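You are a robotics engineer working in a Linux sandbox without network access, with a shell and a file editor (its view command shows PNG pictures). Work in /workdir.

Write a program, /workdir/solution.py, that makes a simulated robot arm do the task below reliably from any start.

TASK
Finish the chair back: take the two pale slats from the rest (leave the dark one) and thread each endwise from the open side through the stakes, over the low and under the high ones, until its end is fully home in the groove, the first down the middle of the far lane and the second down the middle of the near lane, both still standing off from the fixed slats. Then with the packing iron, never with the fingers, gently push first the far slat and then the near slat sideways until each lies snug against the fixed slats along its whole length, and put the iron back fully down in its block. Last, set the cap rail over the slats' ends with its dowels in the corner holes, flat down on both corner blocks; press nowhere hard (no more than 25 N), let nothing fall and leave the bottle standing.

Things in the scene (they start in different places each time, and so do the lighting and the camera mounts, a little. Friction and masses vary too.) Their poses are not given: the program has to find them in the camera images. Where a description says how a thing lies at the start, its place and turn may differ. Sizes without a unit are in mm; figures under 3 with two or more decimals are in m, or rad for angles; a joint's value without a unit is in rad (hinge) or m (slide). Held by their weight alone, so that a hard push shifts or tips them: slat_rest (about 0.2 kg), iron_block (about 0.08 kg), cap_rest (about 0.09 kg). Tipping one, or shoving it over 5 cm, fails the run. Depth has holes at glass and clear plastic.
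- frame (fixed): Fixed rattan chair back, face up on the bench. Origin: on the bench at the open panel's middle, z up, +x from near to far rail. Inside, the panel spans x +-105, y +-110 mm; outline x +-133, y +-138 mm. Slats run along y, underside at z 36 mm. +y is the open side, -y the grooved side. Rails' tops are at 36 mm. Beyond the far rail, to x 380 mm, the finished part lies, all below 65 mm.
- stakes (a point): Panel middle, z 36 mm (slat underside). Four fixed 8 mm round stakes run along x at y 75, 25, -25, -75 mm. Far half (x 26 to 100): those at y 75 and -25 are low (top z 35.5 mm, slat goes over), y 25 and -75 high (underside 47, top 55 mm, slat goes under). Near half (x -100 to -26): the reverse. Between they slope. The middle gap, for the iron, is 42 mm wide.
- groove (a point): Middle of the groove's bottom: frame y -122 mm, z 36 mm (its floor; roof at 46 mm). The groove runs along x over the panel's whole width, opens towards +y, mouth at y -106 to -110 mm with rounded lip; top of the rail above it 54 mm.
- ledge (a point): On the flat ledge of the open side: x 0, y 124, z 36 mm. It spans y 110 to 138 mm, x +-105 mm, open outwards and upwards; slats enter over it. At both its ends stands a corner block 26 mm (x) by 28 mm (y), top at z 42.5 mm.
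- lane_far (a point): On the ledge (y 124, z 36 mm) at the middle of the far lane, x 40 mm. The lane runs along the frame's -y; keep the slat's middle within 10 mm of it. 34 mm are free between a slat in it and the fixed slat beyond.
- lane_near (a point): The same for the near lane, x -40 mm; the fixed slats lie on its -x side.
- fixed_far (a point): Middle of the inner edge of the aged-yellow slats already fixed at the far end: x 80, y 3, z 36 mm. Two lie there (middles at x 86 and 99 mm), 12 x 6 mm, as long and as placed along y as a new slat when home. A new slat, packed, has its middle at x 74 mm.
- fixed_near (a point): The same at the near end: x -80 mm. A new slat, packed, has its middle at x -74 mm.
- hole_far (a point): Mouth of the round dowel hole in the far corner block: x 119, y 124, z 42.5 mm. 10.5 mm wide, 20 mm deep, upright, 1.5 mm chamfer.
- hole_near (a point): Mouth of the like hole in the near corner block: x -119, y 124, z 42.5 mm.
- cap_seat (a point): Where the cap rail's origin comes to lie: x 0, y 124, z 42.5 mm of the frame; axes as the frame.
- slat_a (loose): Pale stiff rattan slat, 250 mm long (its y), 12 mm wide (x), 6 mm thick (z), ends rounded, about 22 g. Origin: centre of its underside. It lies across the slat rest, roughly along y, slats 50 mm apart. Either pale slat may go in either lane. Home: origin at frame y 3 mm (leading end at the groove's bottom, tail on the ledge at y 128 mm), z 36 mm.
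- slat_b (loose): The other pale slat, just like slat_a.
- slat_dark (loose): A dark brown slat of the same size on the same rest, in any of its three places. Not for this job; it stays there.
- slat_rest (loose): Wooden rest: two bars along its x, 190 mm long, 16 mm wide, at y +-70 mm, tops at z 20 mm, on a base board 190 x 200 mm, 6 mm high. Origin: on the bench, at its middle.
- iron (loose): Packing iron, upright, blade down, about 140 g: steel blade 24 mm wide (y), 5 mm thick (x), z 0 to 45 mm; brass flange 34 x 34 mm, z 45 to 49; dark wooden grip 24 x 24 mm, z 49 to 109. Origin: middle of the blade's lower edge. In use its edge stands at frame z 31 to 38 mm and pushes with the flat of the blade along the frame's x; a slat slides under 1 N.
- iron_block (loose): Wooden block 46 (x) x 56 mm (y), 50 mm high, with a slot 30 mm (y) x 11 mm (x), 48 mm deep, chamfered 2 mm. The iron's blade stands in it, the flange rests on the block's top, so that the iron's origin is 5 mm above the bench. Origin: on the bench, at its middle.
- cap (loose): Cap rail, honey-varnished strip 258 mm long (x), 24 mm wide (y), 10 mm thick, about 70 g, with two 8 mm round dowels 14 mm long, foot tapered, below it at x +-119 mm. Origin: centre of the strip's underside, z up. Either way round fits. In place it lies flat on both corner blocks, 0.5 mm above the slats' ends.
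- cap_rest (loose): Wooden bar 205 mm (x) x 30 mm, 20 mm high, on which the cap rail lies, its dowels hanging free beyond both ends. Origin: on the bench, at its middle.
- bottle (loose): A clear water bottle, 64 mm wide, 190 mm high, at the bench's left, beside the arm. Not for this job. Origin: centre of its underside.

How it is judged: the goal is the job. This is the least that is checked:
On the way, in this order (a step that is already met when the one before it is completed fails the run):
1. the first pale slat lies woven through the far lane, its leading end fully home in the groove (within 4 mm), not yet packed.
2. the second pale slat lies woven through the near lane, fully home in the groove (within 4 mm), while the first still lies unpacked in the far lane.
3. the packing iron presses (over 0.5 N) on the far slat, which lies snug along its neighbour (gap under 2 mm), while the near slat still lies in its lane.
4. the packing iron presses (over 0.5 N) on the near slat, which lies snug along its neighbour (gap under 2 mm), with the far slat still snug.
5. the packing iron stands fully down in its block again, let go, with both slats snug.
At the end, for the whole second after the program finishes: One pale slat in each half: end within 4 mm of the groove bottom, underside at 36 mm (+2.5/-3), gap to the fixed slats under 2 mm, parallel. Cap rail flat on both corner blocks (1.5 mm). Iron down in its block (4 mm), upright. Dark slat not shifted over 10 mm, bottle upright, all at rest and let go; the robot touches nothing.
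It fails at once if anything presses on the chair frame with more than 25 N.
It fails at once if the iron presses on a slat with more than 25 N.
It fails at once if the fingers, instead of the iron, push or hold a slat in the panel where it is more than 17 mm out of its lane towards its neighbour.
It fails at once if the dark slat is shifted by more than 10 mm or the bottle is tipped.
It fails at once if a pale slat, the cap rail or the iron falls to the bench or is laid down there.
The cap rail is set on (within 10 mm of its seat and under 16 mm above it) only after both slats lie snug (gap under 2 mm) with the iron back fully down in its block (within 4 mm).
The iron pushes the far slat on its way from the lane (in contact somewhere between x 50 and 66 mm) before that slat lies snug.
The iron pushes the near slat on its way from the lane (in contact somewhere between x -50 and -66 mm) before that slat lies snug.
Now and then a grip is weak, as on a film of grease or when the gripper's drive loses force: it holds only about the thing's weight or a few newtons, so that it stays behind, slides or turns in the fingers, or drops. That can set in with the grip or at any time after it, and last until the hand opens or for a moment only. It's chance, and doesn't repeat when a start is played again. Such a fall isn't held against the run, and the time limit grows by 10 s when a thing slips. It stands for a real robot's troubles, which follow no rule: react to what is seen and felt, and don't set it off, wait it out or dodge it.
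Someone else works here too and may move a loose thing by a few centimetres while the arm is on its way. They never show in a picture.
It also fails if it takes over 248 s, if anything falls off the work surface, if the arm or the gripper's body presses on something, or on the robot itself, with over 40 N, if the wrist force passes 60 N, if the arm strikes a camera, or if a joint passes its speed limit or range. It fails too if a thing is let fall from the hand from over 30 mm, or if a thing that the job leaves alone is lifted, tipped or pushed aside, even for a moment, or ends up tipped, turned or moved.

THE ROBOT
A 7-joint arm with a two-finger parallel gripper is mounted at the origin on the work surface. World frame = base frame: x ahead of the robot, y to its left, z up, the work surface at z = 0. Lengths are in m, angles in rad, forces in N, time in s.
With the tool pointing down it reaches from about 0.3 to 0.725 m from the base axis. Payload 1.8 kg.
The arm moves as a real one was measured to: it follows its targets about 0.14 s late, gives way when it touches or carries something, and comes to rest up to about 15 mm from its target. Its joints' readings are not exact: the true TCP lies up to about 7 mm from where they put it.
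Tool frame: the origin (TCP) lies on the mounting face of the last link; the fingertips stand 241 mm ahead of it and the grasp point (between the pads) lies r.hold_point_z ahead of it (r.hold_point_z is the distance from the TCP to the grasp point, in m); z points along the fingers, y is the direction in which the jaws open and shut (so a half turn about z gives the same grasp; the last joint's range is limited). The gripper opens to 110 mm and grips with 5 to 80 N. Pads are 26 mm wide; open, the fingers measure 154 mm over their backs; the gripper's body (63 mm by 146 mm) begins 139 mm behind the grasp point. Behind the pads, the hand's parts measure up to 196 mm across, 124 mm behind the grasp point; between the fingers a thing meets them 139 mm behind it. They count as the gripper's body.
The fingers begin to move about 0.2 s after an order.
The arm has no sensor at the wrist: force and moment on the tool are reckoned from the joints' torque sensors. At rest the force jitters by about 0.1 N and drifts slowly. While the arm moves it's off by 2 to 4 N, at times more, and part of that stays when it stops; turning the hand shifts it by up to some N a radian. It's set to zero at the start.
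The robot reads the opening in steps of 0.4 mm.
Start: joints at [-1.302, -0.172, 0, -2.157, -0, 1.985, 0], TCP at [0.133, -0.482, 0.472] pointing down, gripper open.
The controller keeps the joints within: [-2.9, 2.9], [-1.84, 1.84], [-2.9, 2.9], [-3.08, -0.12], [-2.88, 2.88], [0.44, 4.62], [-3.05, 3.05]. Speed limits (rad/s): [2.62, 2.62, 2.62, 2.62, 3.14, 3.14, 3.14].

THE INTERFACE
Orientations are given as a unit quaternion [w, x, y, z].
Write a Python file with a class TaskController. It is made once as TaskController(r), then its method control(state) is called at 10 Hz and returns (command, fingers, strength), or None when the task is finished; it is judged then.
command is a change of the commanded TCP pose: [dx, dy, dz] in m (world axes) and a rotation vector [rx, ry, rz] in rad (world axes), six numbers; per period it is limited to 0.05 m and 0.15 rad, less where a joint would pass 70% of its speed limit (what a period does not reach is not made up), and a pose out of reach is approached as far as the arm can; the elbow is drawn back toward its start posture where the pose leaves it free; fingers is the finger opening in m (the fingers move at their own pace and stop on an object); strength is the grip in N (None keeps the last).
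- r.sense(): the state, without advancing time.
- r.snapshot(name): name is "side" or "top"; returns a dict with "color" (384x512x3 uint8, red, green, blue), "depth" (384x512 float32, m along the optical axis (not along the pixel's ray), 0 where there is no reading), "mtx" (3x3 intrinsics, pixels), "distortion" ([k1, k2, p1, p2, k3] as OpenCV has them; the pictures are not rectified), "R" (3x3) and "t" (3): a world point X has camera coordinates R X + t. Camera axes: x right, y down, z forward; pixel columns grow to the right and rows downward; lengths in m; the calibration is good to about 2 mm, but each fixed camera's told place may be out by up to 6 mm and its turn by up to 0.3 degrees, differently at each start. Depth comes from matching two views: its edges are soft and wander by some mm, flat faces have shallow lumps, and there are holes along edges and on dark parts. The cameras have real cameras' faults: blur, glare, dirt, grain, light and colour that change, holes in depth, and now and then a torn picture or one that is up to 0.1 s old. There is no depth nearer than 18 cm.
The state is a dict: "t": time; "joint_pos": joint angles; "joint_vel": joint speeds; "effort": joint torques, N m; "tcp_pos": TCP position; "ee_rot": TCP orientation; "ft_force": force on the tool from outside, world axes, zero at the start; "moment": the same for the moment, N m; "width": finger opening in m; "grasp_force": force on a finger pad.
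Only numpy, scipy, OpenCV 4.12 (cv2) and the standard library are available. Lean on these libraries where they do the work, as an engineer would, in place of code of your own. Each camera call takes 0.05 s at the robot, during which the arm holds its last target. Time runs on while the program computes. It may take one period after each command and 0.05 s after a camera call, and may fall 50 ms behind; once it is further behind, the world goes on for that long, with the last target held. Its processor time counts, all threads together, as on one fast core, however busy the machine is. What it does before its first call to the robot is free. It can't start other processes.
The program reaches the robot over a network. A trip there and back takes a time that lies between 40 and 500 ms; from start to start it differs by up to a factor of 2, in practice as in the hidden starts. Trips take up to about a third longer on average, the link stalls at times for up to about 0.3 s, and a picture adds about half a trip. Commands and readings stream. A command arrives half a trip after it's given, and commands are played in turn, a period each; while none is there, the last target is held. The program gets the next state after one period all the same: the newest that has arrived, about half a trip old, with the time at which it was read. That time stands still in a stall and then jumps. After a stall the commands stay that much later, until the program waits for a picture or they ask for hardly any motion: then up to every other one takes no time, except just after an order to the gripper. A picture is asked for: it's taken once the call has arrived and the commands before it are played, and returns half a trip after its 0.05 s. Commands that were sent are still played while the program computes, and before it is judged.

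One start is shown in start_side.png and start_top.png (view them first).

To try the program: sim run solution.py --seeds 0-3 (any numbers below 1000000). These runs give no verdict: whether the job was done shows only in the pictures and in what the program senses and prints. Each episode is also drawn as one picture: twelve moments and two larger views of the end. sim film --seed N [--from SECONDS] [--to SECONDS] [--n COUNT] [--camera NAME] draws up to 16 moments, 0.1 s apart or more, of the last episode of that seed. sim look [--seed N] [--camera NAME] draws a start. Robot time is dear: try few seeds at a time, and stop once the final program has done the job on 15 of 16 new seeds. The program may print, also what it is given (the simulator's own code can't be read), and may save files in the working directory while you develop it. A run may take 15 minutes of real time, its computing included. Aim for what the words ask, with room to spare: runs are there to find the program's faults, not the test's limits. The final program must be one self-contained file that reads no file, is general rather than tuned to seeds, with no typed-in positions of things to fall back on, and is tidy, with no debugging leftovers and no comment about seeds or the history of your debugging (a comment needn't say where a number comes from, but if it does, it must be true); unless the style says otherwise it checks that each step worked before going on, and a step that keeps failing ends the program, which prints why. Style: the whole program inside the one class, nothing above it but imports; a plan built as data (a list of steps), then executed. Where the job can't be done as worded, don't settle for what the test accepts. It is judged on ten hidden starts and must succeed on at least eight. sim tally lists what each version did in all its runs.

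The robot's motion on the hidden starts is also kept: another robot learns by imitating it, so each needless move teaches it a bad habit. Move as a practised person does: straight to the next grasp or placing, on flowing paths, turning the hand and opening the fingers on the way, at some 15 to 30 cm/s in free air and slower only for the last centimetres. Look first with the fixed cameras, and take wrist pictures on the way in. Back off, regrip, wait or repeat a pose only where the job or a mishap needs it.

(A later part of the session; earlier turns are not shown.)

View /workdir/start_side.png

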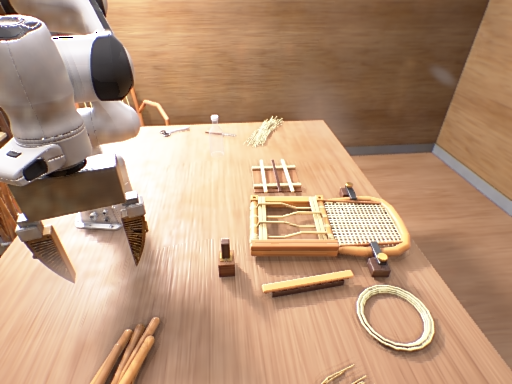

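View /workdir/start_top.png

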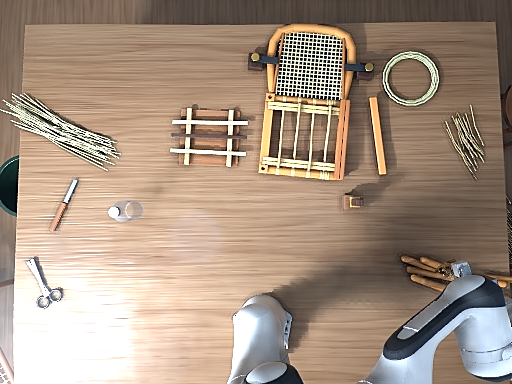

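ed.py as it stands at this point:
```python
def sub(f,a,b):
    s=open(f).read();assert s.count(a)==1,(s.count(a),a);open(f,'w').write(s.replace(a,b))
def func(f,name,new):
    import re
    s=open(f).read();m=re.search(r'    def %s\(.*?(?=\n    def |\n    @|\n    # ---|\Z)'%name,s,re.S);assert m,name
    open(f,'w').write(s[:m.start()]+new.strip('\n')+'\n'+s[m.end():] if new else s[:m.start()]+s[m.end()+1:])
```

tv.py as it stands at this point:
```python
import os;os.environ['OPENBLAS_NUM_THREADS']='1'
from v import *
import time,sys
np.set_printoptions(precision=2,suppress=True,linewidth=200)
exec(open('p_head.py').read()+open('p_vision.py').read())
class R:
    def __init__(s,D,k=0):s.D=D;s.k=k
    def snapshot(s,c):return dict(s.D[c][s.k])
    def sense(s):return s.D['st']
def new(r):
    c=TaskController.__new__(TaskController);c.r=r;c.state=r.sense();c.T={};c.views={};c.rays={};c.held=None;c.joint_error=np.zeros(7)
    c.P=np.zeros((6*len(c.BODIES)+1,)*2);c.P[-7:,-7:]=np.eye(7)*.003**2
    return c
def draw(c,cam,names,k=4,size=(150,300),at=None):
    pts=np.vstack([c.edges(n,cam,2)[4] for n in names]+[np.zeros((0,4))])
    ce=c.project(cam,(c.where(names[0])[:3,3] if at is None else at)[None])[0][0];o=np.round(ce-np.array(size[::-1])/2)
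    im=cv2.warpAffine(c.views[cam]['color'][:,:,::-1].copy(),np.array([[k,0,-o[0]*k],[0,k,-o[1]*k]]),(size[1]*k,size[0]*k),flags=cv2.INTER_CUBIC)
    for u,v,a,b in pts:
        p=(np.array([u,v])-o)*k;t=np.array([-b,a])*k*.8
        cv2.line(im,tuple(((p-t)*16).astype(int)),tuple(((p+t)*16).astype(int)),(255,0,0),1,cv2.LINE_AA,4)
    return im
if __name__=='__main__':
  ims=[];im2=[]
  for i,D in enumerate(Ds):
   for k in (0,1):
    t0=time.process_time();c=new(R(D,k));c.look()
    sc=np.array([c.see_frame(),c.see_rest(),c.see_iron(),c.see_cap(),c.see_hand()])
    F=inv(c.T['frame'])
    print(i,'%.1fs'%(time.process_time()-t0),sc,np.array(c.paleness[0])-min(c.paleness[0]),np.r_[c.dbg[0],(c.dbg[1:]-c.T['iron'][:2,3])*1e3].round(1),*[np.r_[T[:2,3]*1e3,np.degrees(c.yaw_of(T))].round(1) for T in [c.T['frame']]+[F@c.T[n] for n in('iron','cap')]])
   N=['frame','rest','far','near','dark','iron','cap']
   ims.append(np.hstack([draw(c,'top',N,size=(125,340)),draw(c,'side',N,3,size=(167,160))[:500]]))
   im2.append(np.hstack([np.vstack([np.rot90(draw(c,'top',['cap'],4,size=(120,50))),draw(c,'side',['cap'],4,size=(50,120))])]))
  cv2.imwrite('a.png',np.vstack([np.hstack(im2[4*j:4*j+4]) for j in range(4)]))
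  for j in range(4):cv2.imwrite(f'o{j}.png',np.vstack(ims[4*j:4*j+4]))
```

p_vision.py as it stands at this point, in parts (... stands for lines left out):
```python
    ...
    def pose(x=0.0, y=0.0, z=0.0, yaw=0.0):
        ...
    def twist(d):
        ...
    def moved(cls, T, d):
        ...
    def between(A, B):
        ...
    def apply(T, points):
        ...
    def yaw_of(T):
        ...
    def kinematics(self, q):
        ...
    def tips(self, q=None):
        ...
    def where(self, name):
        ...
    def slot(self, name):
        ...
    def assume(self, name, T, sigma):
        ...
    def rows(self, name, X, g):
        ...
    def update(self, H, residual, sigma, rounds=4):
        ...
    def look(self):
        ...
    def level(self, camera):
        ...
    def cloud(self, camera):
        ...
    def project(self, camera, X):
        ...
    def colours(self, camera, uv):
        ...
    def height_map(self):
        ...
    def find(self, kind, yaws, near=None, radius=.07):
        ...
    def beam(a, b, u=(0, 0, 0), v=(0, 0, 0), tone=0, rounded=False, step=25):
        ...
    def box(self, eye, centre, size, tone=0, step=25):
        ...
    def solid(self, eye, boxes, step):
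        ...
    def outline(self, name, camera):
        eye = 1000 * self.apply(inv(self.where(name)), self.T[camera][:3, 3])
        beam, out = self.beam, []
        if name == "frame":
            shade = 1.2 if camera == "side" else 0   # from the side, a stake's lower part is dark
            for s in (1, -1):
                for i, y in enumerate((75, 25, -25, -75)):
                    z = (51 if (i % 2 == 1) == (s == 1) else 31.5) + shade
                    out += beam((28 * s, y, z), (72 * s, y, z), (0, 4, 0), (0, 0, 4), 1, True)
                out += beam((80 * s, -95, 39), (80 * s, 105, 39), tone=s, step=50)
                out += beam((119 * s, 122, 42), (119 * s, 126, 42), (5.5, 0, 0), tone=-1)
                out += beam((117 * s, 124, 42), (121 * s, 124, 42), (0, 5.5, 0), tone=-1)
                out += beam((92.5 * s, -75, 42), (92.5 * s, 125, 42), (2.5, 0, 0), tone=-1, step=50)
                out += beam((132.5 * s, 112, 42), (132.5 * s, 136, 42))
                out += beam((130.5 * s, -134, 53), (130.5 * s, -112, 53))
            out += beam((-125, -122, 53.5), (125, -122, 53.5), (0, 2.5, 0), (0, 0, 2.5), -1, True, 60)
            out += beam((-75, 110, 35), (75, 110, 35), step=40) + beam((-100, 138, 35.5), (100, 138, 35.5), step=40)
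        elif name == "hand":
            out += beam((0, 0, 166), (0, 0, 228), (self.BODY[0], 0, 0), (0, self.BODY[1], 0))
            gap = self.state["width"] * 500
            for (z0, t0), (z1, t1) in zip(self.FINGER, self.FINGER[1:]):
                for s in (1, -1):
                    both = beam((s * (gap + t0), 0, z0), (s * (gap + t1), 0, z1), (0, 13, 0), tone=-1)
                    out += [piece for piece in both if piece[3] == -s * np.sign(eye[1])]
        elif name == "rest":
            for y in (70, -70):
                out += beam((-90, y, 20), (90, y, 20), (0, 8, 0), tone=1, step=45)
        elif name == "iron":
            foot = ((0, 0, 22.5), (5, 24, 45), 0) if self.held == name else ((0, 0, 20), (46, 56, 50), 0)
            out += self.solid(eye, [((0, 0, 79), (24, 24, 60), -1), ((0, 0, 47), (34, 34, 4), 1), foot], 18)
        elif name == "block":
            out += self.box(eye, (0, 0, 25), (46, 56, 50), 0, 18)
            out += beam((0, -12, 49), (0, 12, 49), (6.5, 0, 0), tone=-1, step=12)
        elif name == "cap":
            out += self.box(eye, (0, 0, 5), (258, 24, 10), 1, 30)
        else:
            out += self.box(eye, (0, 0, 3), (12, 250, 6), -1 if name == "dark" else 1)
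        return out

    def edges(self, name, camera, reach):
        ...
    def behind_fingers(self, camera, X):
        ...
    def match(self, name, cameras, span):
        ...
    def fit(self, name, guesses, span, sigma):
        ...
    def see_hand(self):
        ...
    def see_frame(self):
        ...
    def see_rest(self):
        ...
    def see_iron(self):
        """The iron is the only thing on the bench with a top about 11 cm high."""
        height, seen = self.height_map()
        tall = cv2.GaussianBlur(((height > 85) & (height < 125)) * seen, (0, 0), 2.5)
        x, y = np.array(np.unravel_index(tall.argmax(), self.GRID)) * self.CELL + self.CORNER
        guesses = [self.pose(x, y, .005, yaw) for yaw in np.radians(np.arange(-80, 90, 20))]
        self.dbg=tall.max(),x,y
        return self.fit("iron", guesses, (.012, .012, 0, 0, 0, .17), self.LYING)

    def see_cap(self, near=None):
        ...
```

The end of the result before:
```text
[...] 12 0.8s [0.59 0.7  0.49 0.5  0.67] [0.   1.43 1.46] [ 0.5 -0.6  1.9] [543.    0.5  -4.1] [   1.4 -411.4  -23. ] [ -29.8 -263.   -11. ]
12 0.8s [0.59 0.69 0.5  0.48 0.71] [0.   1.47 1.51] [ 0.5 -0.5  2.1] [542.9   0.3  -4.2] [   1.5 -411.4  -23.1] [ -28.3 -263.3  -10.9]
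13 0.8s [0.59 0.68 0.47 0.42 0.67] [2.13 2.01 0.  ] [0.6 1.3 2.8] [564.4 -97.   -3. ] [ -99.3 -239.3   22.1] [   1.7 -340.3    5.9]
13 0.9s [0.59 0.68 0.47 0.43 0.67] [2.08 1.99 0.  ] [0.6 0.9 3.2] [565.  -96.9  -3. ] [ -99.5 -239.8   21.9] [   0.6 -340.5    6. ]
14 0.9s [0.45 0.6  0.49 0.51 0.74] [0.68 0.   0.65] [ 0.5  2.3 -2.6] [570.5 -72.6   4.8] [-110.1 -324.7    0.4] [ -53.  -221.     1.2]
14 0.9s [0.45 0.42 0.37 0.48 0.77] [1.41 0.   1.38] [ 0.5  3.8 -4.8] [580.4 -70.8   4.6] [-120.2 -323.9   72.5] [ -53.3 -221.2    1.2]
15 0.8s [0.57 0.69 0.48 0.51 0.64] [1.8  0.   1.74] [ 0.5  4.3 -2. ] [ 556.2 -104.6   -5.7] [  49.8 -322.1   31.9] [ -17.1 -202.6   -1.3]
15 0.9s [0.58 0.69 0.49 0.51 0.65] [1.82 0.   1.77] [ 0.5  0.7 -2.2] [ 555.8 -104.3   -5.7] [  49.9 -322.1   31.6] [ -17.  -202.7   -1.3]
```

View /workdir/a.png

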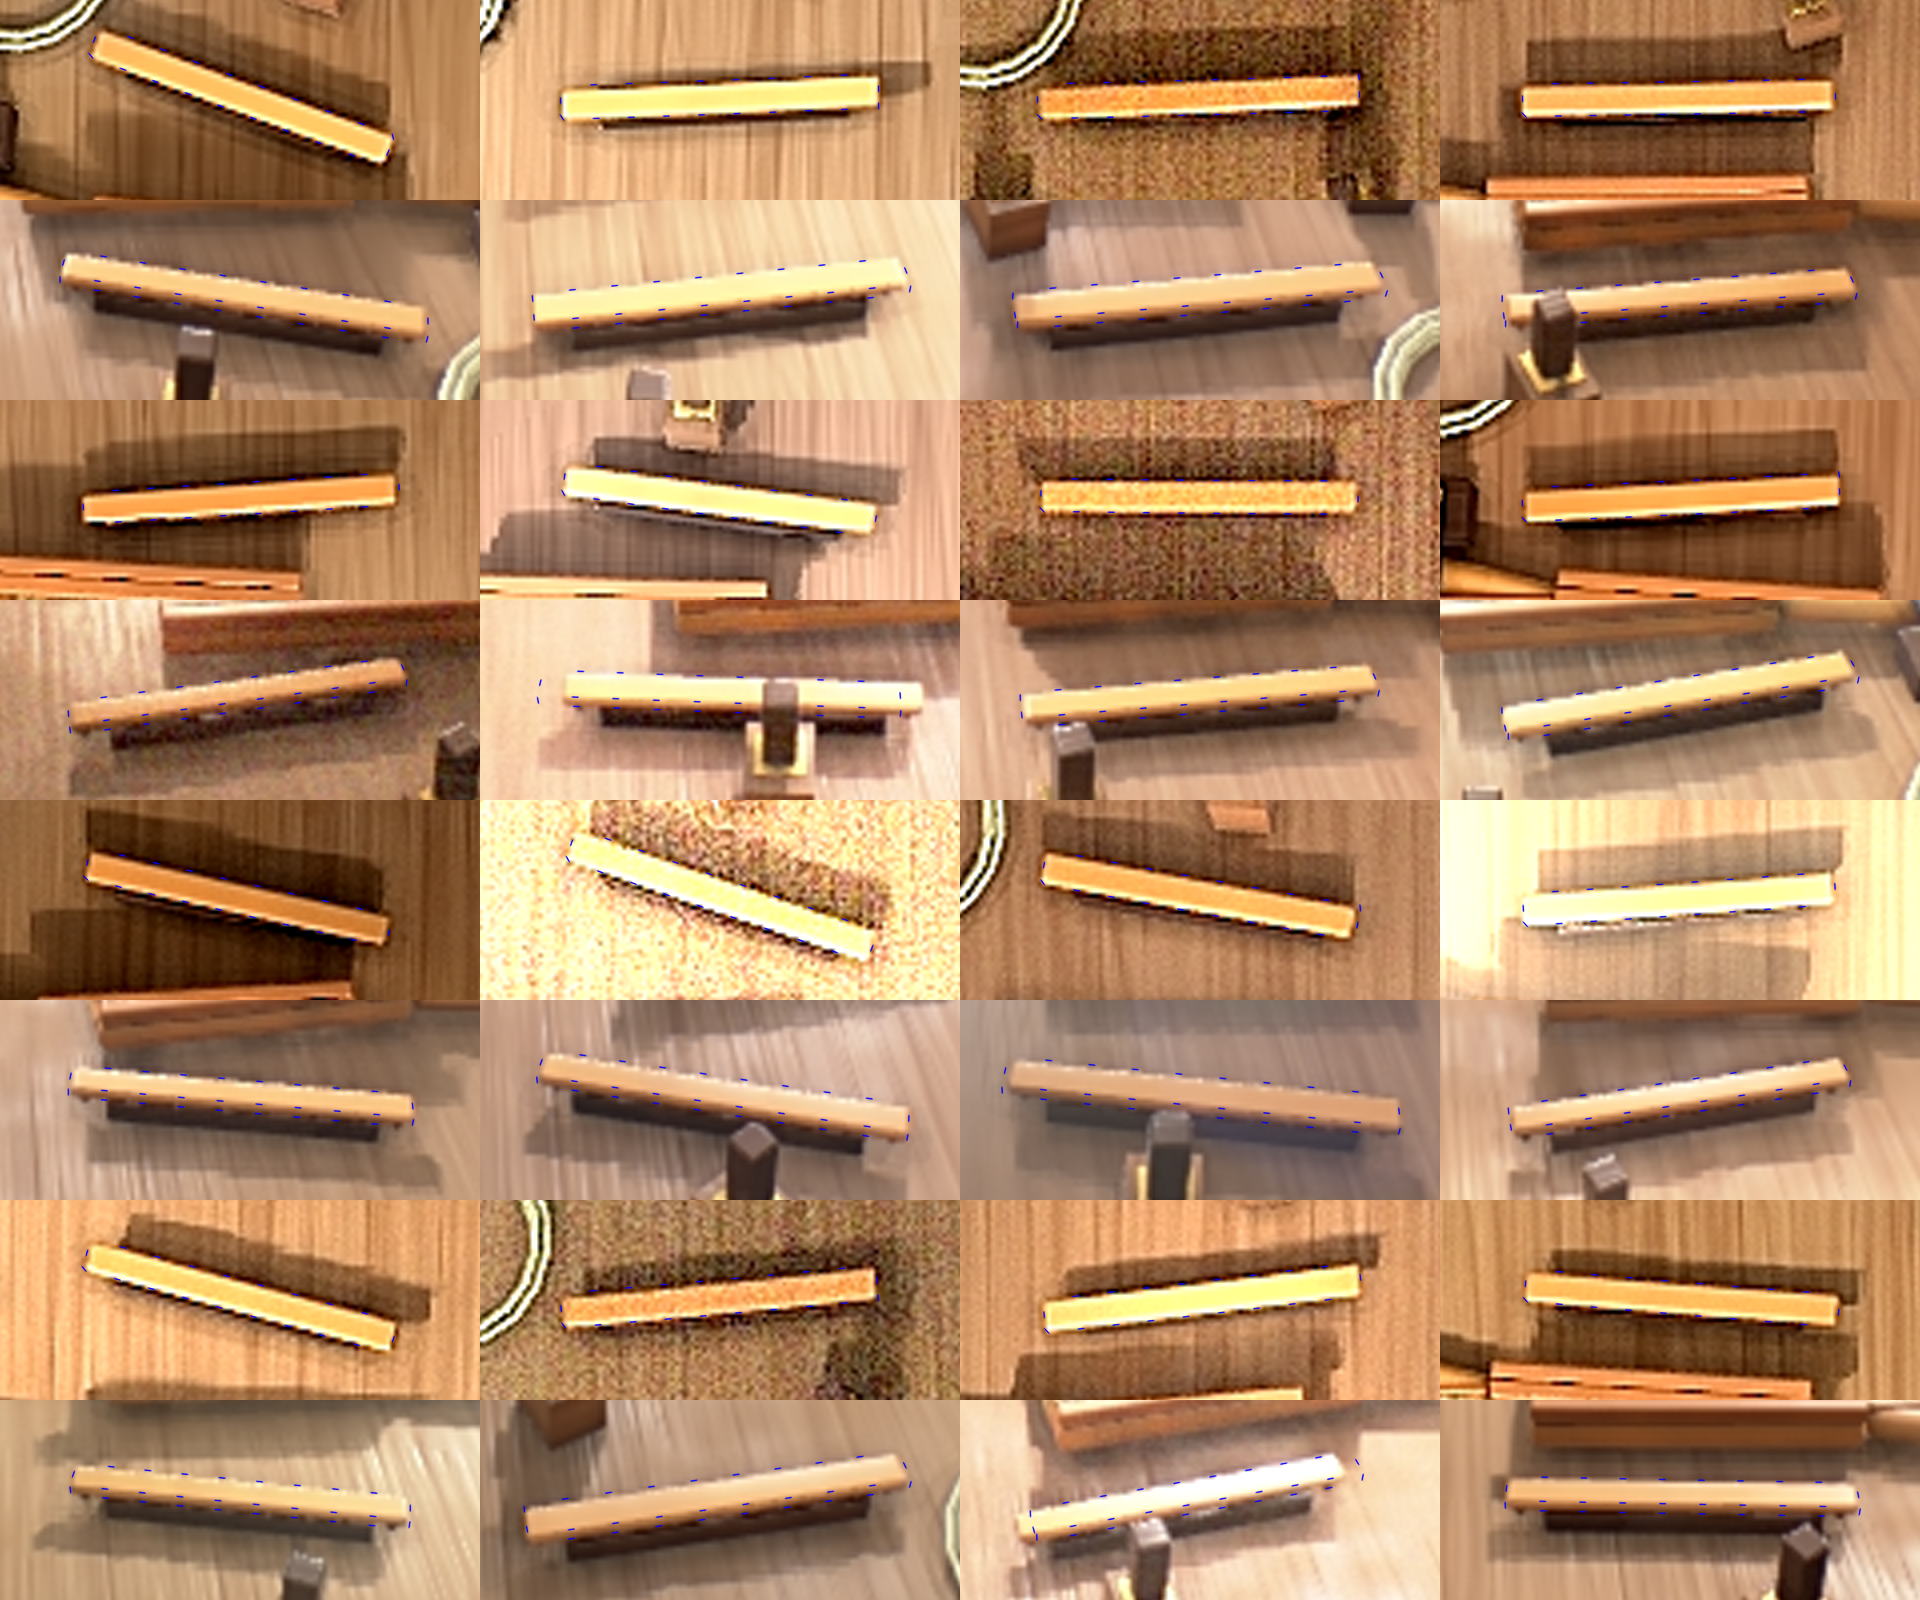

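```bash
cd /workdir; cat > e.py <<'E'
from ed import *
f='p_vision.py'
sub(f,'(80 * s, -95, 39), (80 * s, 105, 39), tone=s, step=50','(80 * s, -95, 39), (80 * s, 105, 39), tone=-s, step=33')
sub('tv.py',"np.r_[c.dbg[0],(c.dbg[1:]-c.T['iron'][:2,3])*1e3].round(1),","")
sub(f,"        self.dbg=tall.max(),x,y\n","")
E
python3 e.py; python3 tv.py
cat > p_motion.py <<'E'

    # ------------------------------------------------------------------ motion

    def servo(self, goal, free=None):
        """One period: the command that takes the fingertips to a pose, with lag, friction and load made up for.

        A model arm follows the goals exactly; the real arm's remaining error is integrated into a trim,
        except along the direction `free`, in which a contact is expected.
        """
        dt = self.PERIOD
        self.goals = self.goals[-20:] + [goal]
        self.track(free)
        T, J = self.kinematics(self.model + self.joint_error)
        inverse, elbow = np.linalg.pinv(J), np.linalg.svd(J)[2][-1]
        wanted = self.moved(goal, self.trim) @ inv(self.TIPS)
        step = inverse @ self.between(T, wanted)
        step += inverse @ self.between(self.kinematics(self.model + self.joint_error + step)[0], wanted)
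        softness = inv(self.JOINT_SPRING + J.T @ self.TOOL_SPRING @ J)
        damper = self.JOINT_DAMPER + J.T @ self.TOOL_DAMPER @ J
        inertia = self.MOVING_MASS * J[:3].T @ J[:3]
        load = self.BIAS + self.CABLE * self.model[0] + J[2] * self.WEIGHTS.get(self.held, 0)

        def outcome(swing):
            speed = (step + swing * elbow) / dt
            sliding = np.clip(self.sliding + speed * dt / self.BREAKAWAY, -1, 1)
            change = speed - self.speed
            torque = load + .95 * self.FRICTION * sliding + damper @ (speed + .3 * change) + inertia @ change / dt
            return speed, sliding, self.model + speed * dt + softness @ torque

        # The robot's controller draws the elbow back on its own; the model arm swings its elbow to match.
        drawn = -self.ELBOW_PULL * elbow[2] * self.target[2]
        swing = brentq(lambda s: elbow @ (outcome(s)[2] - self.target) - drawn, -1, 1, xtol=1e-7)
        self.speed, self.sliding, self.target = outcome(swing)
        self.model = self.model + self.speed * dt
        command = self.between(self.commanded, self.kinematics(self.target)[0])
        command /= max(1, norm(command[:3]) / .049, norm(command[3:]) / .145)
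        self.commanded = self.moved(self.commanded, command)
        return command

    def track(self, free):
        """Compare the newest reading with the goals given about one trip ago, and update the trim."""
        now = self.tips()
        recent = np.array([self.between(now, goal) for goal in self.goals[-int(self.lag) - 6:][::-1]])
        ages = self.lag + np.arange(-.6, 3, .05)
        errors = np.transpose([np.interp(ages, np.arange(len(recent)), column) for column in recent.T])
        self.error = errors[norm(errors * self.LEVER, axis=1).argmin()]
        if self.state["t"] > self.tracked:
            error = self.error.copy()
            if free is not None:
                error[:3] -= free * (free @ error[:3])
            limit = .012 / self.LEVER
            self.trim = np.clip(self.trim + .45 / (self.lag + 1.5) * error, -limit, limit)
        self.tracked = self.state["t"]

    def rebase(self):
        """Take the present reading as the goal, which also ends any pressing."""
        self.target = self.target + 0
        self.model, self.trim, self.goals = self.state["joint_pos"].copy(), np.zeros(6), [self.tips()]

    def path(self, legs, blend=.6):
        """Poses, one per period, along legs (pose, speed) with rounded corners and a soft start and stop."""
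        start = self.goals[-1]
        points, times = [np.zeros(6)], [0.0]
        for T, speed in legs:
            points.append(self.between(start, T))
            d = points[-1] - points[-2]
            times.append(times[-1] + max(norm(d[:3]) / speed, norm(d[3:]) / self.TURN_RATE, .01))
        window = np.hanning(round(blend / self.PERIOD) + 2)[1:-1]
        t = np.arange(2 - len(window), times[-1] / self.PERIOD + len(window)) * self.PERIOD
        smooth = [np.convolve(np.interp(t, times, c), window / window.sum(), "valid") for c in np.transpose(points)]
        return [self.moved(start, d) for d in np.transpose(smooth)]

    def move(self, *legs, blend=.6):
        for goal in self.path(legs, blend):
            yield self.servo(goal)

    def settle(self, within=.001, periods=8):
        for i in range(periods):
            yield self.servo(self.goals[-1])
            if norm(self.between(self.tips(), self.goals[-1]) * self.LEVER) < within:
                break

    def feel(self, direction, force, *legs, last=.03, blend=.5):
        """Move along the legs until something stops the hand in a direction; True if it did."""
        goals, forces, along = self.path(legs, blend), [], []
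        for goal in goals + goals[-1:] * int(self.lag + 2):
            near_end = direction @ (goals[-1] - goal)[:3, 3] < last
            yield self.servo(goal, direction)
            forces.append(-direction @ self.state["ft_force"])
            behind = direction @ self.error[:3]
            if behind < .001 or not along:
                along.append(forces[-1])
            push = forces[-1] - np.median(along[-15:])
            self.push = push
            if behind > .0005 and push > force + 3 * (not near_end) or push > force + 6 or behind > .025:
                return True
        return False

    def fingers(self, opening, strength=None):
        """Order the fingers, and stay until they have stopped."""
        self.opening, self.strength = opening, strength or self.strength
        start, widths = self.state["t"], []
        while self.state["t"] < start + 2:
            yield self.servo(self.goals[-1])
            if self.state["t"] > self.tracked:
                widths.append(self.state["width"])
            stopped = len(widths) > 1 and abs(widths[-1] - widths[-2]) < .0005 and self.state["grasp_force"] > .5 * self.strength
            if stopped or abs(self.state["width"] - opening) < .002:
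                break
E
cat > p_task.py <<'E'
    BIAS, CABLE = np.array([-.38, -1.4, .1, .43, 0, 0, 0]), np.array([.7, 0, .3, 0, 0, 0, 0])
    MOVING_MASS, BREAKAWAY, ELBOW_PULL = 2.5, .0004, .087
    PERIOD, TURN_RATE = .1, .9
    LEVER = np.array([1, 1, 1, .2, .2, .2])
    WEIGHTS = {"far": .22, "near": .22, "iron": 1.4, "cap": .7}

    def __init__(self, r):
        self.r = r
        self.T, self.views, self.rays, self.heights, self.held = {}, {}, {}, None, None
        self.joint_error = np.zeros(7)
        self.P = np.diag([0.0] * (6 * len(self.BODIES) - 6) + [.003 ** 2] * 7)
        self.state = r.sense()
        self.target = self.state["joint_pos"].copy()
        self.commanded = self.kinematics(self.target)[0]
        self.speed, self.sliding, self.error = np.zeros(7), np.zeros(7), np.zeros(6)
        self.lag, self.tracked = 2, -1
        self.opening, self.strength = .04, 40
        self.running = self.execute()

    def control(self, state):
        self.state = state
        command = next(self.running, None)
        return None if command is None else (command, self.opening, self.strength)

    def note(self, *a): pass

    def regoal(self):
        self.goals = [self.moved(self.tips(self.model), -self.trim)]

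    def take(self, name, sigma):
        G = inv(self.tips()) @ self.T[name]
        self.note("in hand", self.between(np.eye(4), G) * 1e3, self.state["width"], self.state["grasp_force"])
        quarter = self.pose(yaw=np.pi / 2 * round(self.yaw_of(G) / (np.pi / 2)))
        d = self.between(quarter, G) * (0, 1, 1, 1, 0, 0)
        self.held = name
        self.assume(name, self.moved(quarter, d), sigma)

    def release(self, opening):
        name, T = self.held, self.where(self.held)
        yield from self.fingers(opening)
        self.held = None
        self.assume(name, T, self.LYING)

    def put(self, base, x, y, z):
        return self.T[base] @ self.pose(x, y, z) @ inv(self.T[self.held])

    def rel(self, name, base="frame"):
        return self.between(np.eye(4), inv(self.where(base)) @ self.where(name)) * 1e3

    def execute(self):
        up = lambda T, z: self.pose(z=z) @ T
        t = self.state["t"]
        self.look()
        self.lag = 1 + max(0, (self.state["t"] - t) / 2 - .05) / 1.5 / self.PERIOD
        self.note("survey", self.lag, self.see_frame(), self.see_rest(), self.see_iron(), self.see_cap(), self.see_hand())
        self.rebase()
        first = []
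        for name, lane in (("far", .04), ("near", -.04)):
            def grip():
                y = self.apply(inv(self.T[name]) @ self.T["rest"], (0, .072, 0))[1] if name == "far" else .106
                return self.T[name] @ self.pose(0, y, .0012)
            self.opening = .036
            yield from self.move(*first, (up(grip(), .05), .28), (up(grip(), .025), .12), blend=.8)
            yield from self.settle(.002)
            self.look()
            self.note("hover", self.see_hand(), self.see_rest())
            self.regoal()
            if name == "far":
                hit = yield from self.feel(-self.UP, 2.5, (up(grip(), .008), .05), (up(grip(), -.02), .018))
                X = self.tips()[None, :3, 3]
                self.note("touch", hit, X * 1e3)
                self.update(self.rows("hand", X, self.UP[None]), .02 - X[:, 2], .0003, rounds=1)
                self.rebase()
            yield from self.move((grip(), .04), blend=.4)
            yield from self.settle(.0007)
            yield from self.fingers(0, 50)
            self.take(name, (.0003, .003, .0007, .003, .001, .003))
            yield from self.move((up(self.goals[-1], .035), .1), (self.put("frame", lane, .27, .058), .2),
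                                 (self.put("frame", lane, .255, .043), .08))
            yield from self.settle(.002)
            self.look()
            sh, sc, m = self.match(name, self.CAMERAS, (.005, .008, 0, .02, 0, .015))
            self.update(*m)
            self.note("entry", sh * 1e3, sc, self.see_hand(), self.rel(name, "hand"))
            self.regoal()
            hit = yield from self.feel(-self.T["frame"][:3, 1], 4, (self.put("frame", lane, .23, .0383), .05),
                                       (self.put("frame", lane, .028, .038), .08),
                                       (self.put("frame", lane, -.025, .0375), .025), last=.04)
            self.note("home", hit, self.rel(name))
            self.rebase()
            y = self.rel(name)[1] / 1e3
            yield from self.move((self.put("frame", lane, y, .0367), .03), blend=.3)
            yield from self.release(.026)
            first = [(up(self.goals[-1], .045), .15)]
        self.opening = .05
        grip = lambda: self.T["iron"] @ self.pose(z=.066)
        yield from self.move((up(self.goals[-1], .07), .2), (up(grip(), .08), .28), (up(grip(), .058), .12), blend=.8)
        yield from self.settle(.002)
        self.look()
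        self.note("iron", self.see_hand(), self.see_iron())
        for n in ("far", "near"):
            self.note(n, self.fit(n, [self.T[n]], (.006, .01, 0, 0, 0, .03), self.LYING), self.rel(n))
        self.regoal()
        yield from self.move((grip(), .09))
        yield from self.settle()
        yield from self.fingers(0, 40)
        self.assume("block", up(self.T["iron"], -.005), self.LYING)
        self.take("iron", (.0003, .003, .001, .01, .003, .01))
        yield from self.move((self.put("block", 0, 0, .08), .1), (self.put("frame", .012, 0, .085), .25),
                             (self.put("frame", .012, 0, .0345), .08))
        for s in (1, -1):
            hit = yield from self.feel(s * self.T["frame"][:3, 0], 4.5, (self.put("frame", s * .025, 0, .0345), .1),
                                       (self.put("frame", s * .058, 0, .0345), .045),
                                       (self.put("frame", s * .095, 0, .0345), .025), last=.04)
            self.note("packed", hit, self.rel("iron"))
            self.rebase()
        yield from self.move((self.put("frame", -.055, 0, .036), .06), (self.put("frame", -.05, 0, .09), .12),
                             (self.put("block", 0, 0, .085), .25), (self.put("block", 0, 0, .064), .1))
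        yield from self.settle(.002)
        self.look()
        old = self.T["block"]
        self.note("block", self.see_hand(), self.fit("block", [old], (.008, .008, 0, 0, 0, .15), self.LYING), self.between(old, self.T["block"]) * 1e3)
        sh, sc, m = self.match("iron", self.CAMERAS, (.003, .005, .003, 0, 0, 0))
        self.update(*m)
        self.note("held", sh * 1e3, sc, self.rel("iron", "hand"))
        for n, x in (("far", .074), ("near", -.074)):
            self.note(n, self.fit(n, [self.T["frame"] @ self.pose(x, .003, .036)], (.005, .01, 0, 0, 0, .03), self.LYING), self.rel(n))
        self.regoal()
        hit = yield from self.feel(-self.UP, 3, (self.put("block", 0, 0, .056), .03), (self.put("block", 0, 0, .044), .03),
                                   (self.put("block", 0, 0, .012), .07), (self.put("block", 0, 0, -.015), .025))
        self.note("iron down", hit, self.rel("iron", "block"))
        self.rebase()
        yield from self.release(.05)
        grip = lambda: self.T["cap"] @ self.pose(z=.0025, yaw=np.pi / 2)
        yield from self.move((up(self.goals[-1], .075), .15), (up(grip(), .12), .25), (up(grip(), .03), .15))
        yield from self.settle(.002)
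        self.look()
        self.note("cap", self.see_hand(), self.see_cap(self.T["cap"]))
        self.regoal()
        yield from self.move((grip(), .05), blend=.4)
        yield from self.settle()
        yield from self.fingers(0, 40)
        self.take("cap", (.002, .0003, .0007, .002, .004, .003))
        yield from self.move((up(self.goals[-1], .12), .15), (self.put("frame", 0, .124, .095), .25),
                             (self.put("frame", 0, .124, .066), .1))
        yield from self.settle(.002)
        self.look()
        sh, sc, m = self.match("cap", self.CAMERAS, (.005, .005, 0, 0, .01, .01))
        self.update(*m)
        self.note("seat", sh * 1e3, sc, self.see_hand(), self.rel("cap", "hand"))
        self.regoal()
        hit = yield from self.feel(-self.UP, 5, (self.put("frame", 0, .124, .061), .02), (self.put("frame", 0, .124, .02), .02), last=.05)
        self.note("cap down", hit, self.rel("cap"))
        self.rebase()
        yield from self.release(.04)
        yield from self.move((up(self.goals[-1], .07), .15))
        self.look()

E
cat > dev_tail.py <<'E'

import pickle, traceback
np.set_printoptions(precision=1,suppress=True,linewidth=200)
Base=TaskController
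class Rec:
    def __init__(s,r): s.r=r; s.pics=[]; s.hold_point_z=r.hold_point_z
    def sense(s): return s.r.sense()
    def snapshot(s,c):
        v=s.r.snapshot(c); s.pics.append((c,dict(v))); return v
class TaskController(Base):
    def __init__(s,r):
        s.log=[];s.looks=[];s.push=0
        Base.__init__(s,Rec(r))
    def note(s,*a): print('%5.1f'%s.state['t'],*['%.3g'%x if isinstance(x,(float,np.floating)) else x for x in a])
    def look(s):
        Base.look(s)
        s.looks.append(dict(pics=dict(s.r.pics[-2:]),state=s.state,T=dict(s.T),P=s.P.copy(),je=s.joint_error.copy(),held=s.held))
    def see_hand(s):
        a=s.tips();o=Base.see_hand(s);s.note('   hand',o,s.between(a,s.tips())*1e3,s.joint_error*1e3);return o
    def control(s,st):
        try: o=Base.control(s,st)
        except Exception: traceback.print_exc(); print(traceback.format_exc()); o=None
        s.log.append(dict(st=st,goal=s.goals[-1],tips=s.tips(),err=s.error,trim=s.trim,push=s.push,cmd=s.commanded,model=s.model,target=s.target,held=s.held))
        if o is None:
            f='d/r_%d.pkl'%int(abs(s.r.pics[0][1]['t'][0])*1e6);print(f)
            pickle.dump((s.log,s.looks,s.T,s.joint_error),open(f,'wb'))
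        return o
E
cat > e.py <<'E'
from ed import *
f='p_vision.py'
s=open(f).read();a=s.index('            gap = self.state["width"] * 500');b=s.index('        elif name == "rest"')
open(f,'w').write(s[:a]+'''            gap = self.state["width"] * 500
            if abs(eye[1]) > abs(eye[0]):
                for ((z0, t0), (z1, t1)), s in product(zip(self.FINGER, self.FINGER[1:]), (1, -1)):
                    both = beam((s * (gap + t0), 0, z0), (s * (gap + t1), 0, z1), (0, 13, 0), tone=-1)
                    out += [piece for piece in both if piece[3] == -s * np.sign(eye[1])]
            else:
                for (z0, t0), (z1, t1) in zip(self.FINGER[1:], self.FINGER[2:]):
                    s = np.sign(eye[0])
                    out += beam((s * (gap + t0 / 2), 0, z0), (s * (gap + t1 / 2), 0, z1), (0, 13, 0), ((t0 + t1) / 4, 0, 0), -1)
'''+s[b:])
E
python3 e.py
cat > mk.sh <<'E'
cat p_head.py p_task.py p_vision.py p_motion.py > solution.py; cat solution.py dev_tail.py > dev.py
E
sh mk.sh; sim run dev.py --seeds 0
```

```text
0 0.9s [0.62 0.69 0.52 0.51 0.68] [1.23 1.25 0.  ] [ 582.9 -128.3   -6.1] [ -25.5 -347.6  -10.1] [  25.  -236.2  -14.3]
0 0.9s [0.62 0.69 0.52 0.51 0.69] [1.2  1.23 0.  ] [ 582.9 -128.3   -6.1] [ -25.6 -347.6  -10.1] [  25.  -236.2  -14.3]
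1 0.9s [0.58 0.65 0.48 0.45 0.68] [1.19 0.   1.12] [ 551.  -100.4    5.7] [-150.1 -403.4  -18.7] [ -71.7 -282.3   -4.1]
1 0.9s [0.59 0.64 0.47 0.47 0.68] [1.08 0.   1.02] [ 551.1 -100.8    5.7] [-150.3 -403.1  -19. ] [ -71.7 -282.2   -4.3]
2 0.9s [0.56 0.63 0.48 0.49 0.67] [1.19 1.25 0.  ] [538.4 -80.3  -5.2] [ -47.7 -219.7   18.2] [  84.  -305.3    5.6]
2 0.8s [0.56 0.64 0.47 0.49 0.67] [1.05 1.1  0.  ] [537.9 -80.4  -5.2] [ -47.9 -219.4   18.3] [  84.1 -305.2    5.5]
3 0.9s [0.61 0.67 0.47 0.48 0.64] [1.37 0.   1.3 ] [ 590.2 -108.2    1.1] [-128.6 -283.8   14.3] [ -23.2 -206.9    0.4]
3 0.9s [0.62 0.66 0.48 0.5  0.65] [1.37 0.   1.28] [ 589.2 -107.8    1.1] [-128.6 -283.8   14. ] [ -23.6 -206.9    0.2]
4 0.9s [0.56 0.66 0.49 0.49 0.66] [0.   1.2  1.23] [544.4 -68.1  -5.2] [  62.3 -334.    25.7] [ -73.4 -198.     6.3]
4 0.8s [0.56 0.66 0.49 0.49 0.66] [0.   1.28 1.32] [544.5 -68.   -5.3] [  62.3 -334.2   25.5] [ -73.4 -198.     6.3]
5 0.9s [0.53 0.64 0.53 0.51 0.71] [0.   0.92 0.96] [ 531.6 -139.3   -2.8] [ -64.5 -284.4   -5.9] [ -85.9 -209.8   -6.3]
5 0.9s [0.53 0.63 0.53 0.5  0.67] [0.   1.02 1.  ] [ 531.5 -139.2   -2.8] [ -64.4 -284.7   -5.6] [ -85.5 -210.    -6.3]
6 0.9s [0.61 0.64 0.42 0.54 0.66] [1.35 1.35 0.  ] [556.9 -76.4  -1.5] [ -98.9 -341.3    6.9] [   3.7 -233.5    0.6]
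6 0.8s [0.62 0.64 0.4  0.52 0.64] [1.45 1.45 0.  ] [557.2 -76.4  -1.5] [ -99.4 -341.7    5.8] [   3.8 -233.6    0.6]
7 0.8s [0.55 0.62 0.55 0.49 0.75] [1.4  0.   1.42] [ 537.3 -144.7   -3.3] [-109.7 -352.    -4.7] [  41.4 -206.6    6. ]
7 0.8s [0.57 0.61 0.55 0.48 0.77] [1.43 0.   1.45] [ 537.3 -144.9   -3.3] [-109.6 -352.    -4.6] [  41.5 -206.5    6. ]
8 0.9s [0.61 0.66 0.52 0.49 0.74] [1.87 0.   1.82] [590.7 -46.    3.5] [-137.2 -457.3  -17.7] [ -35.5 -215.3  -15.6]
8 0.9s [0.62 0.66 0.52 0.49 0.73] [2.12 0.   2.06] [591.  -46.4   3.4] [-136.8 -457.5  -17.8] [ -35.5 -215.3  -15.6]
9 0.9s [0.51 0.62 0.46 0.47 0.69] [0.81 0.75 0.  ] [567.2 -72.4   3.4] [-106.9 -388.    28.9] [ -99.2 -282.7  -22.2]
9 0.8s [0.5  0.62 0.42 0.47 0.68] [0.69 0.63 0.  ] [566.9 -72.7   3.4] [-106.1 -387.2   32.8] [ -99.4 -282.5  -22.2]
10 0.8s [0.61 0.71 0.52 0.44 0.71] [1.56 0.   1.63] [ 571.  -133.5   -4.4] [ -54.9 -375.5   -2.7] [ -23.8 -288.9   -8.9]
10 0.8s [0.62 0.69 0.49 0.44 0.7 ] [1.52 0.   1.55] [ 570.7 -133.5   -4.4] [ -54.8 -375.1   -2. ] [ -23.9 -288.8   -8.8]
11 0.8s [0.43 0.51 0.46 0.51 0.66] [0.26 0.25 0.  ] [567.3 -63.7  -5.9] [ -85.6 -385.7   23.5] [ -26.2 -239.8    9. ]
11 0.8s [0.46 0.5  0.46 0.51 0.65] [0.53 0.53 0.  ] [567.4 -63.8  -5.8] [ -86.  -385.6   23.5] [ -27.  -239.9    8.9]
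12 0.9s [0.63 0.7  0.49 0.49 0.68] [0.   1.41 1.45] [543.1   0.5  -4.1] [   1.1 -411.3  -23. ] [ -30. -263.  -11.]
12 0.9s [0.63 0.69 0.5  0.48 0.71] [0.   1.45 1.5 ] [543.    0.3  -4.1] [   1.1 -411.4  -23.2] [ -28.6 -263.3  -11. ]
13 0.9s [0.63 0.69 0.47 0.42 0.66] [2.14 2.05 0.  ] [564.4 -96.9  -3. ] [ -99.1 -239.1   22.8] [   1.4 -340.3    5.9]
13 0.8s [0.63 0.68 0.47 0.42 0.67] [2.11 2.02 0.  ] [565.1 -96.9  -3. ] [ -99.7 -239.9   21.7] [   0.9 -340.5    6. ]
14 0.8s [0.48 0.61 0.49 0.51 0.75] [0.68 0.   0.66] [570.6 -72.6   4.8] [-110.2 -324.8    0.3] [ -53.1 -221.     1.2]
14 0.9s [0.48 0.62 0.49 0.52 0.78] [0.63 0.   0.64] [570.8 -72.7   4.8] [-110.1 -324.5    0.2] [ -53.1 -221.     1. ]
15 0.9s [0.61 0.69 0.52 0.51 0.65] [1.8  0.   1.73] [ 556.3 -104.5   -5.7] [  49.7 -322.1   31.8] [ -17.1 -202.7   -1.3]
15 0.9s [0.62 0.69 0.5  0.51 0.67] [1.82 0.   1.75] [ 555.7 -104.2   -5.7] [  49.8 -322.1   31.6] [ -17.  -202.7   -1.3]
seed 0: ran (67.8 s, 1.74 s of it while the program computed)
  peaks (forces smoothed over 0.04 s; joint_speed as a share of its limit): {'wrist_N': 10.37, 'joint_speed': 0.35}
  printed:
      0.3    hand 0.687 [ 1.9  0.5 -0.8  0.5  1.3  5. ] [ 2.1  1.5  2.4 -0.3 -0.8  1.  -0.1]
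      0.3 survey 1.78 0.617 0.682 0.523 0.498 0.687
      6.3    hand 0.656 [ 1.3  1.1  1.8  1.7 -3.8  1. ] [ 2.5 -0.1  3.1  1.3 -0.7  2.  -0.5]
      6.3 hover 0.656 0.682
      8.2 touch True [[567.1 254.9  17.6]]
     10.0 in hand [ -0.1 -69.4  -1.2   0.   -0.2  -1.6] 0.00851 50
     12.3    hand 0.724 [-0.2 -0.  -0.  -0.1  0.5  0.6] [ 2.1 -4.3  3.9  1.   0.2 -0.7 -0.2]
     12.3 entry [0. 0. 0. 0. 0. 0.] 0.718 0.724 [ -0.1 -69.1  -1.4   0.2  -0.   -0.5]
     17.1 home True [40.1  3.4 37.6  3.1  0.2  4. ]
     21.0    hand 0.708 [ 0.3  0.1  0.   0.4 -0.1 -0.4] [ 2.1 -3.8  3.8  1.7  0.5 -0.6 -0.2]
     21.0 hover 0.708 0.47
     24.0 in hand [  -0.3 -106.    -1.7   -0.7    1.3    0.6] 0.00814 50
     26.4    hand 0.706 [-0.  -0.   0.   0.   0.   0.1] [ 1.6 -3.7  4.2  1.9  1.2 -0.6  0.8]
     26.4 entry [-3.3  3.   0.   0.   0.   0. ] 0.344 0.706 [  -0.3 -103.7   -1.9   -0.7   -0.    -0.1]
     31.0 home True [-39.7   8.   38.1   0.8  -0.9   3.2]
     35.6    hand 0.576 [-0.8  0.1 -0.1  0.8  0.6 -0.1] [ 0.6 -4.9  4.8  0.1  0.9 -1.   0.3]
     35.6 iron 0.576 0.533
     35.6 far 0.695 [-109.8  303.    20.    -0.1   -0.   -23.4]
     35.6 near 0.453 [-41.1  12.3  38.1   2.8  -1.5  -9.7]
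     38.3 in hand [  0.2  -0.1 -66.6   0.1   0.    0.1] 0.0218 40
     43.7 packed True [66.3  0.  34.3  0.1 23.9 -0.7]
     46.7 packed True [-66.4  -0.   37.4  -1.3 -21.9   1. ]
     50.6    hand 0.576 [-0.3  0.2  0.1  0.7  0.2 -0.3] [ 0.1 -5.4  5.1 -0.5  1.2 -1.4  0.2]
     50.6 block 0.576 0.619 [-1.8 -1.2 -0.   0.1 -0.  10.9]
     50.6 held [0.  1.7 0.  0.  0.  0. ] 0.534 [ -0.1   1.2 -66.5   0.9  -0.7  -1.3]
     50.6 far 0.651 [74.   2.9 36.   0.  -0.  -0.1]
     50.6 near 0.403 [-73.7  12.2  36.    0.1  -0.   -7.3]
     52.9 iron down True [0.2 0.  5.  0.2 0.4 0.2]
     57.3    hand 0.492 [ 0.1 -0.  -0.  -0.1 -0.2 -0.1] [ 0.1 -5.4  5.  -0.4  1.1 -1.4  0.3]
     57.3 cap 0.492 0.448
     59.6 in hand [   -0.1    -0.3    -3.     -0.7    -0.2 -1570.8] 0.0215 40
     63.5    hand 0.444 [-0.2 -0.1  0.  -0.2 -0.1 -0.4] [ 0.1 -5.4  5.3 -0.6  1.1 -0.9  0.8]
     63.5 seat [ 4.2  5.   0.   0.   0.  -5. ] 0.402 0.444 [    0.2    -3.2    -1.7    -0.8    -0.5 -1570.9]
     64.8 cap down True [  0.3 124.1  56.6  -0.7   0.1   0.3]
    d/r_2678.pkl
seed 0 drawn, picture: /workdir/pics/film_19_0.png
1 run
```

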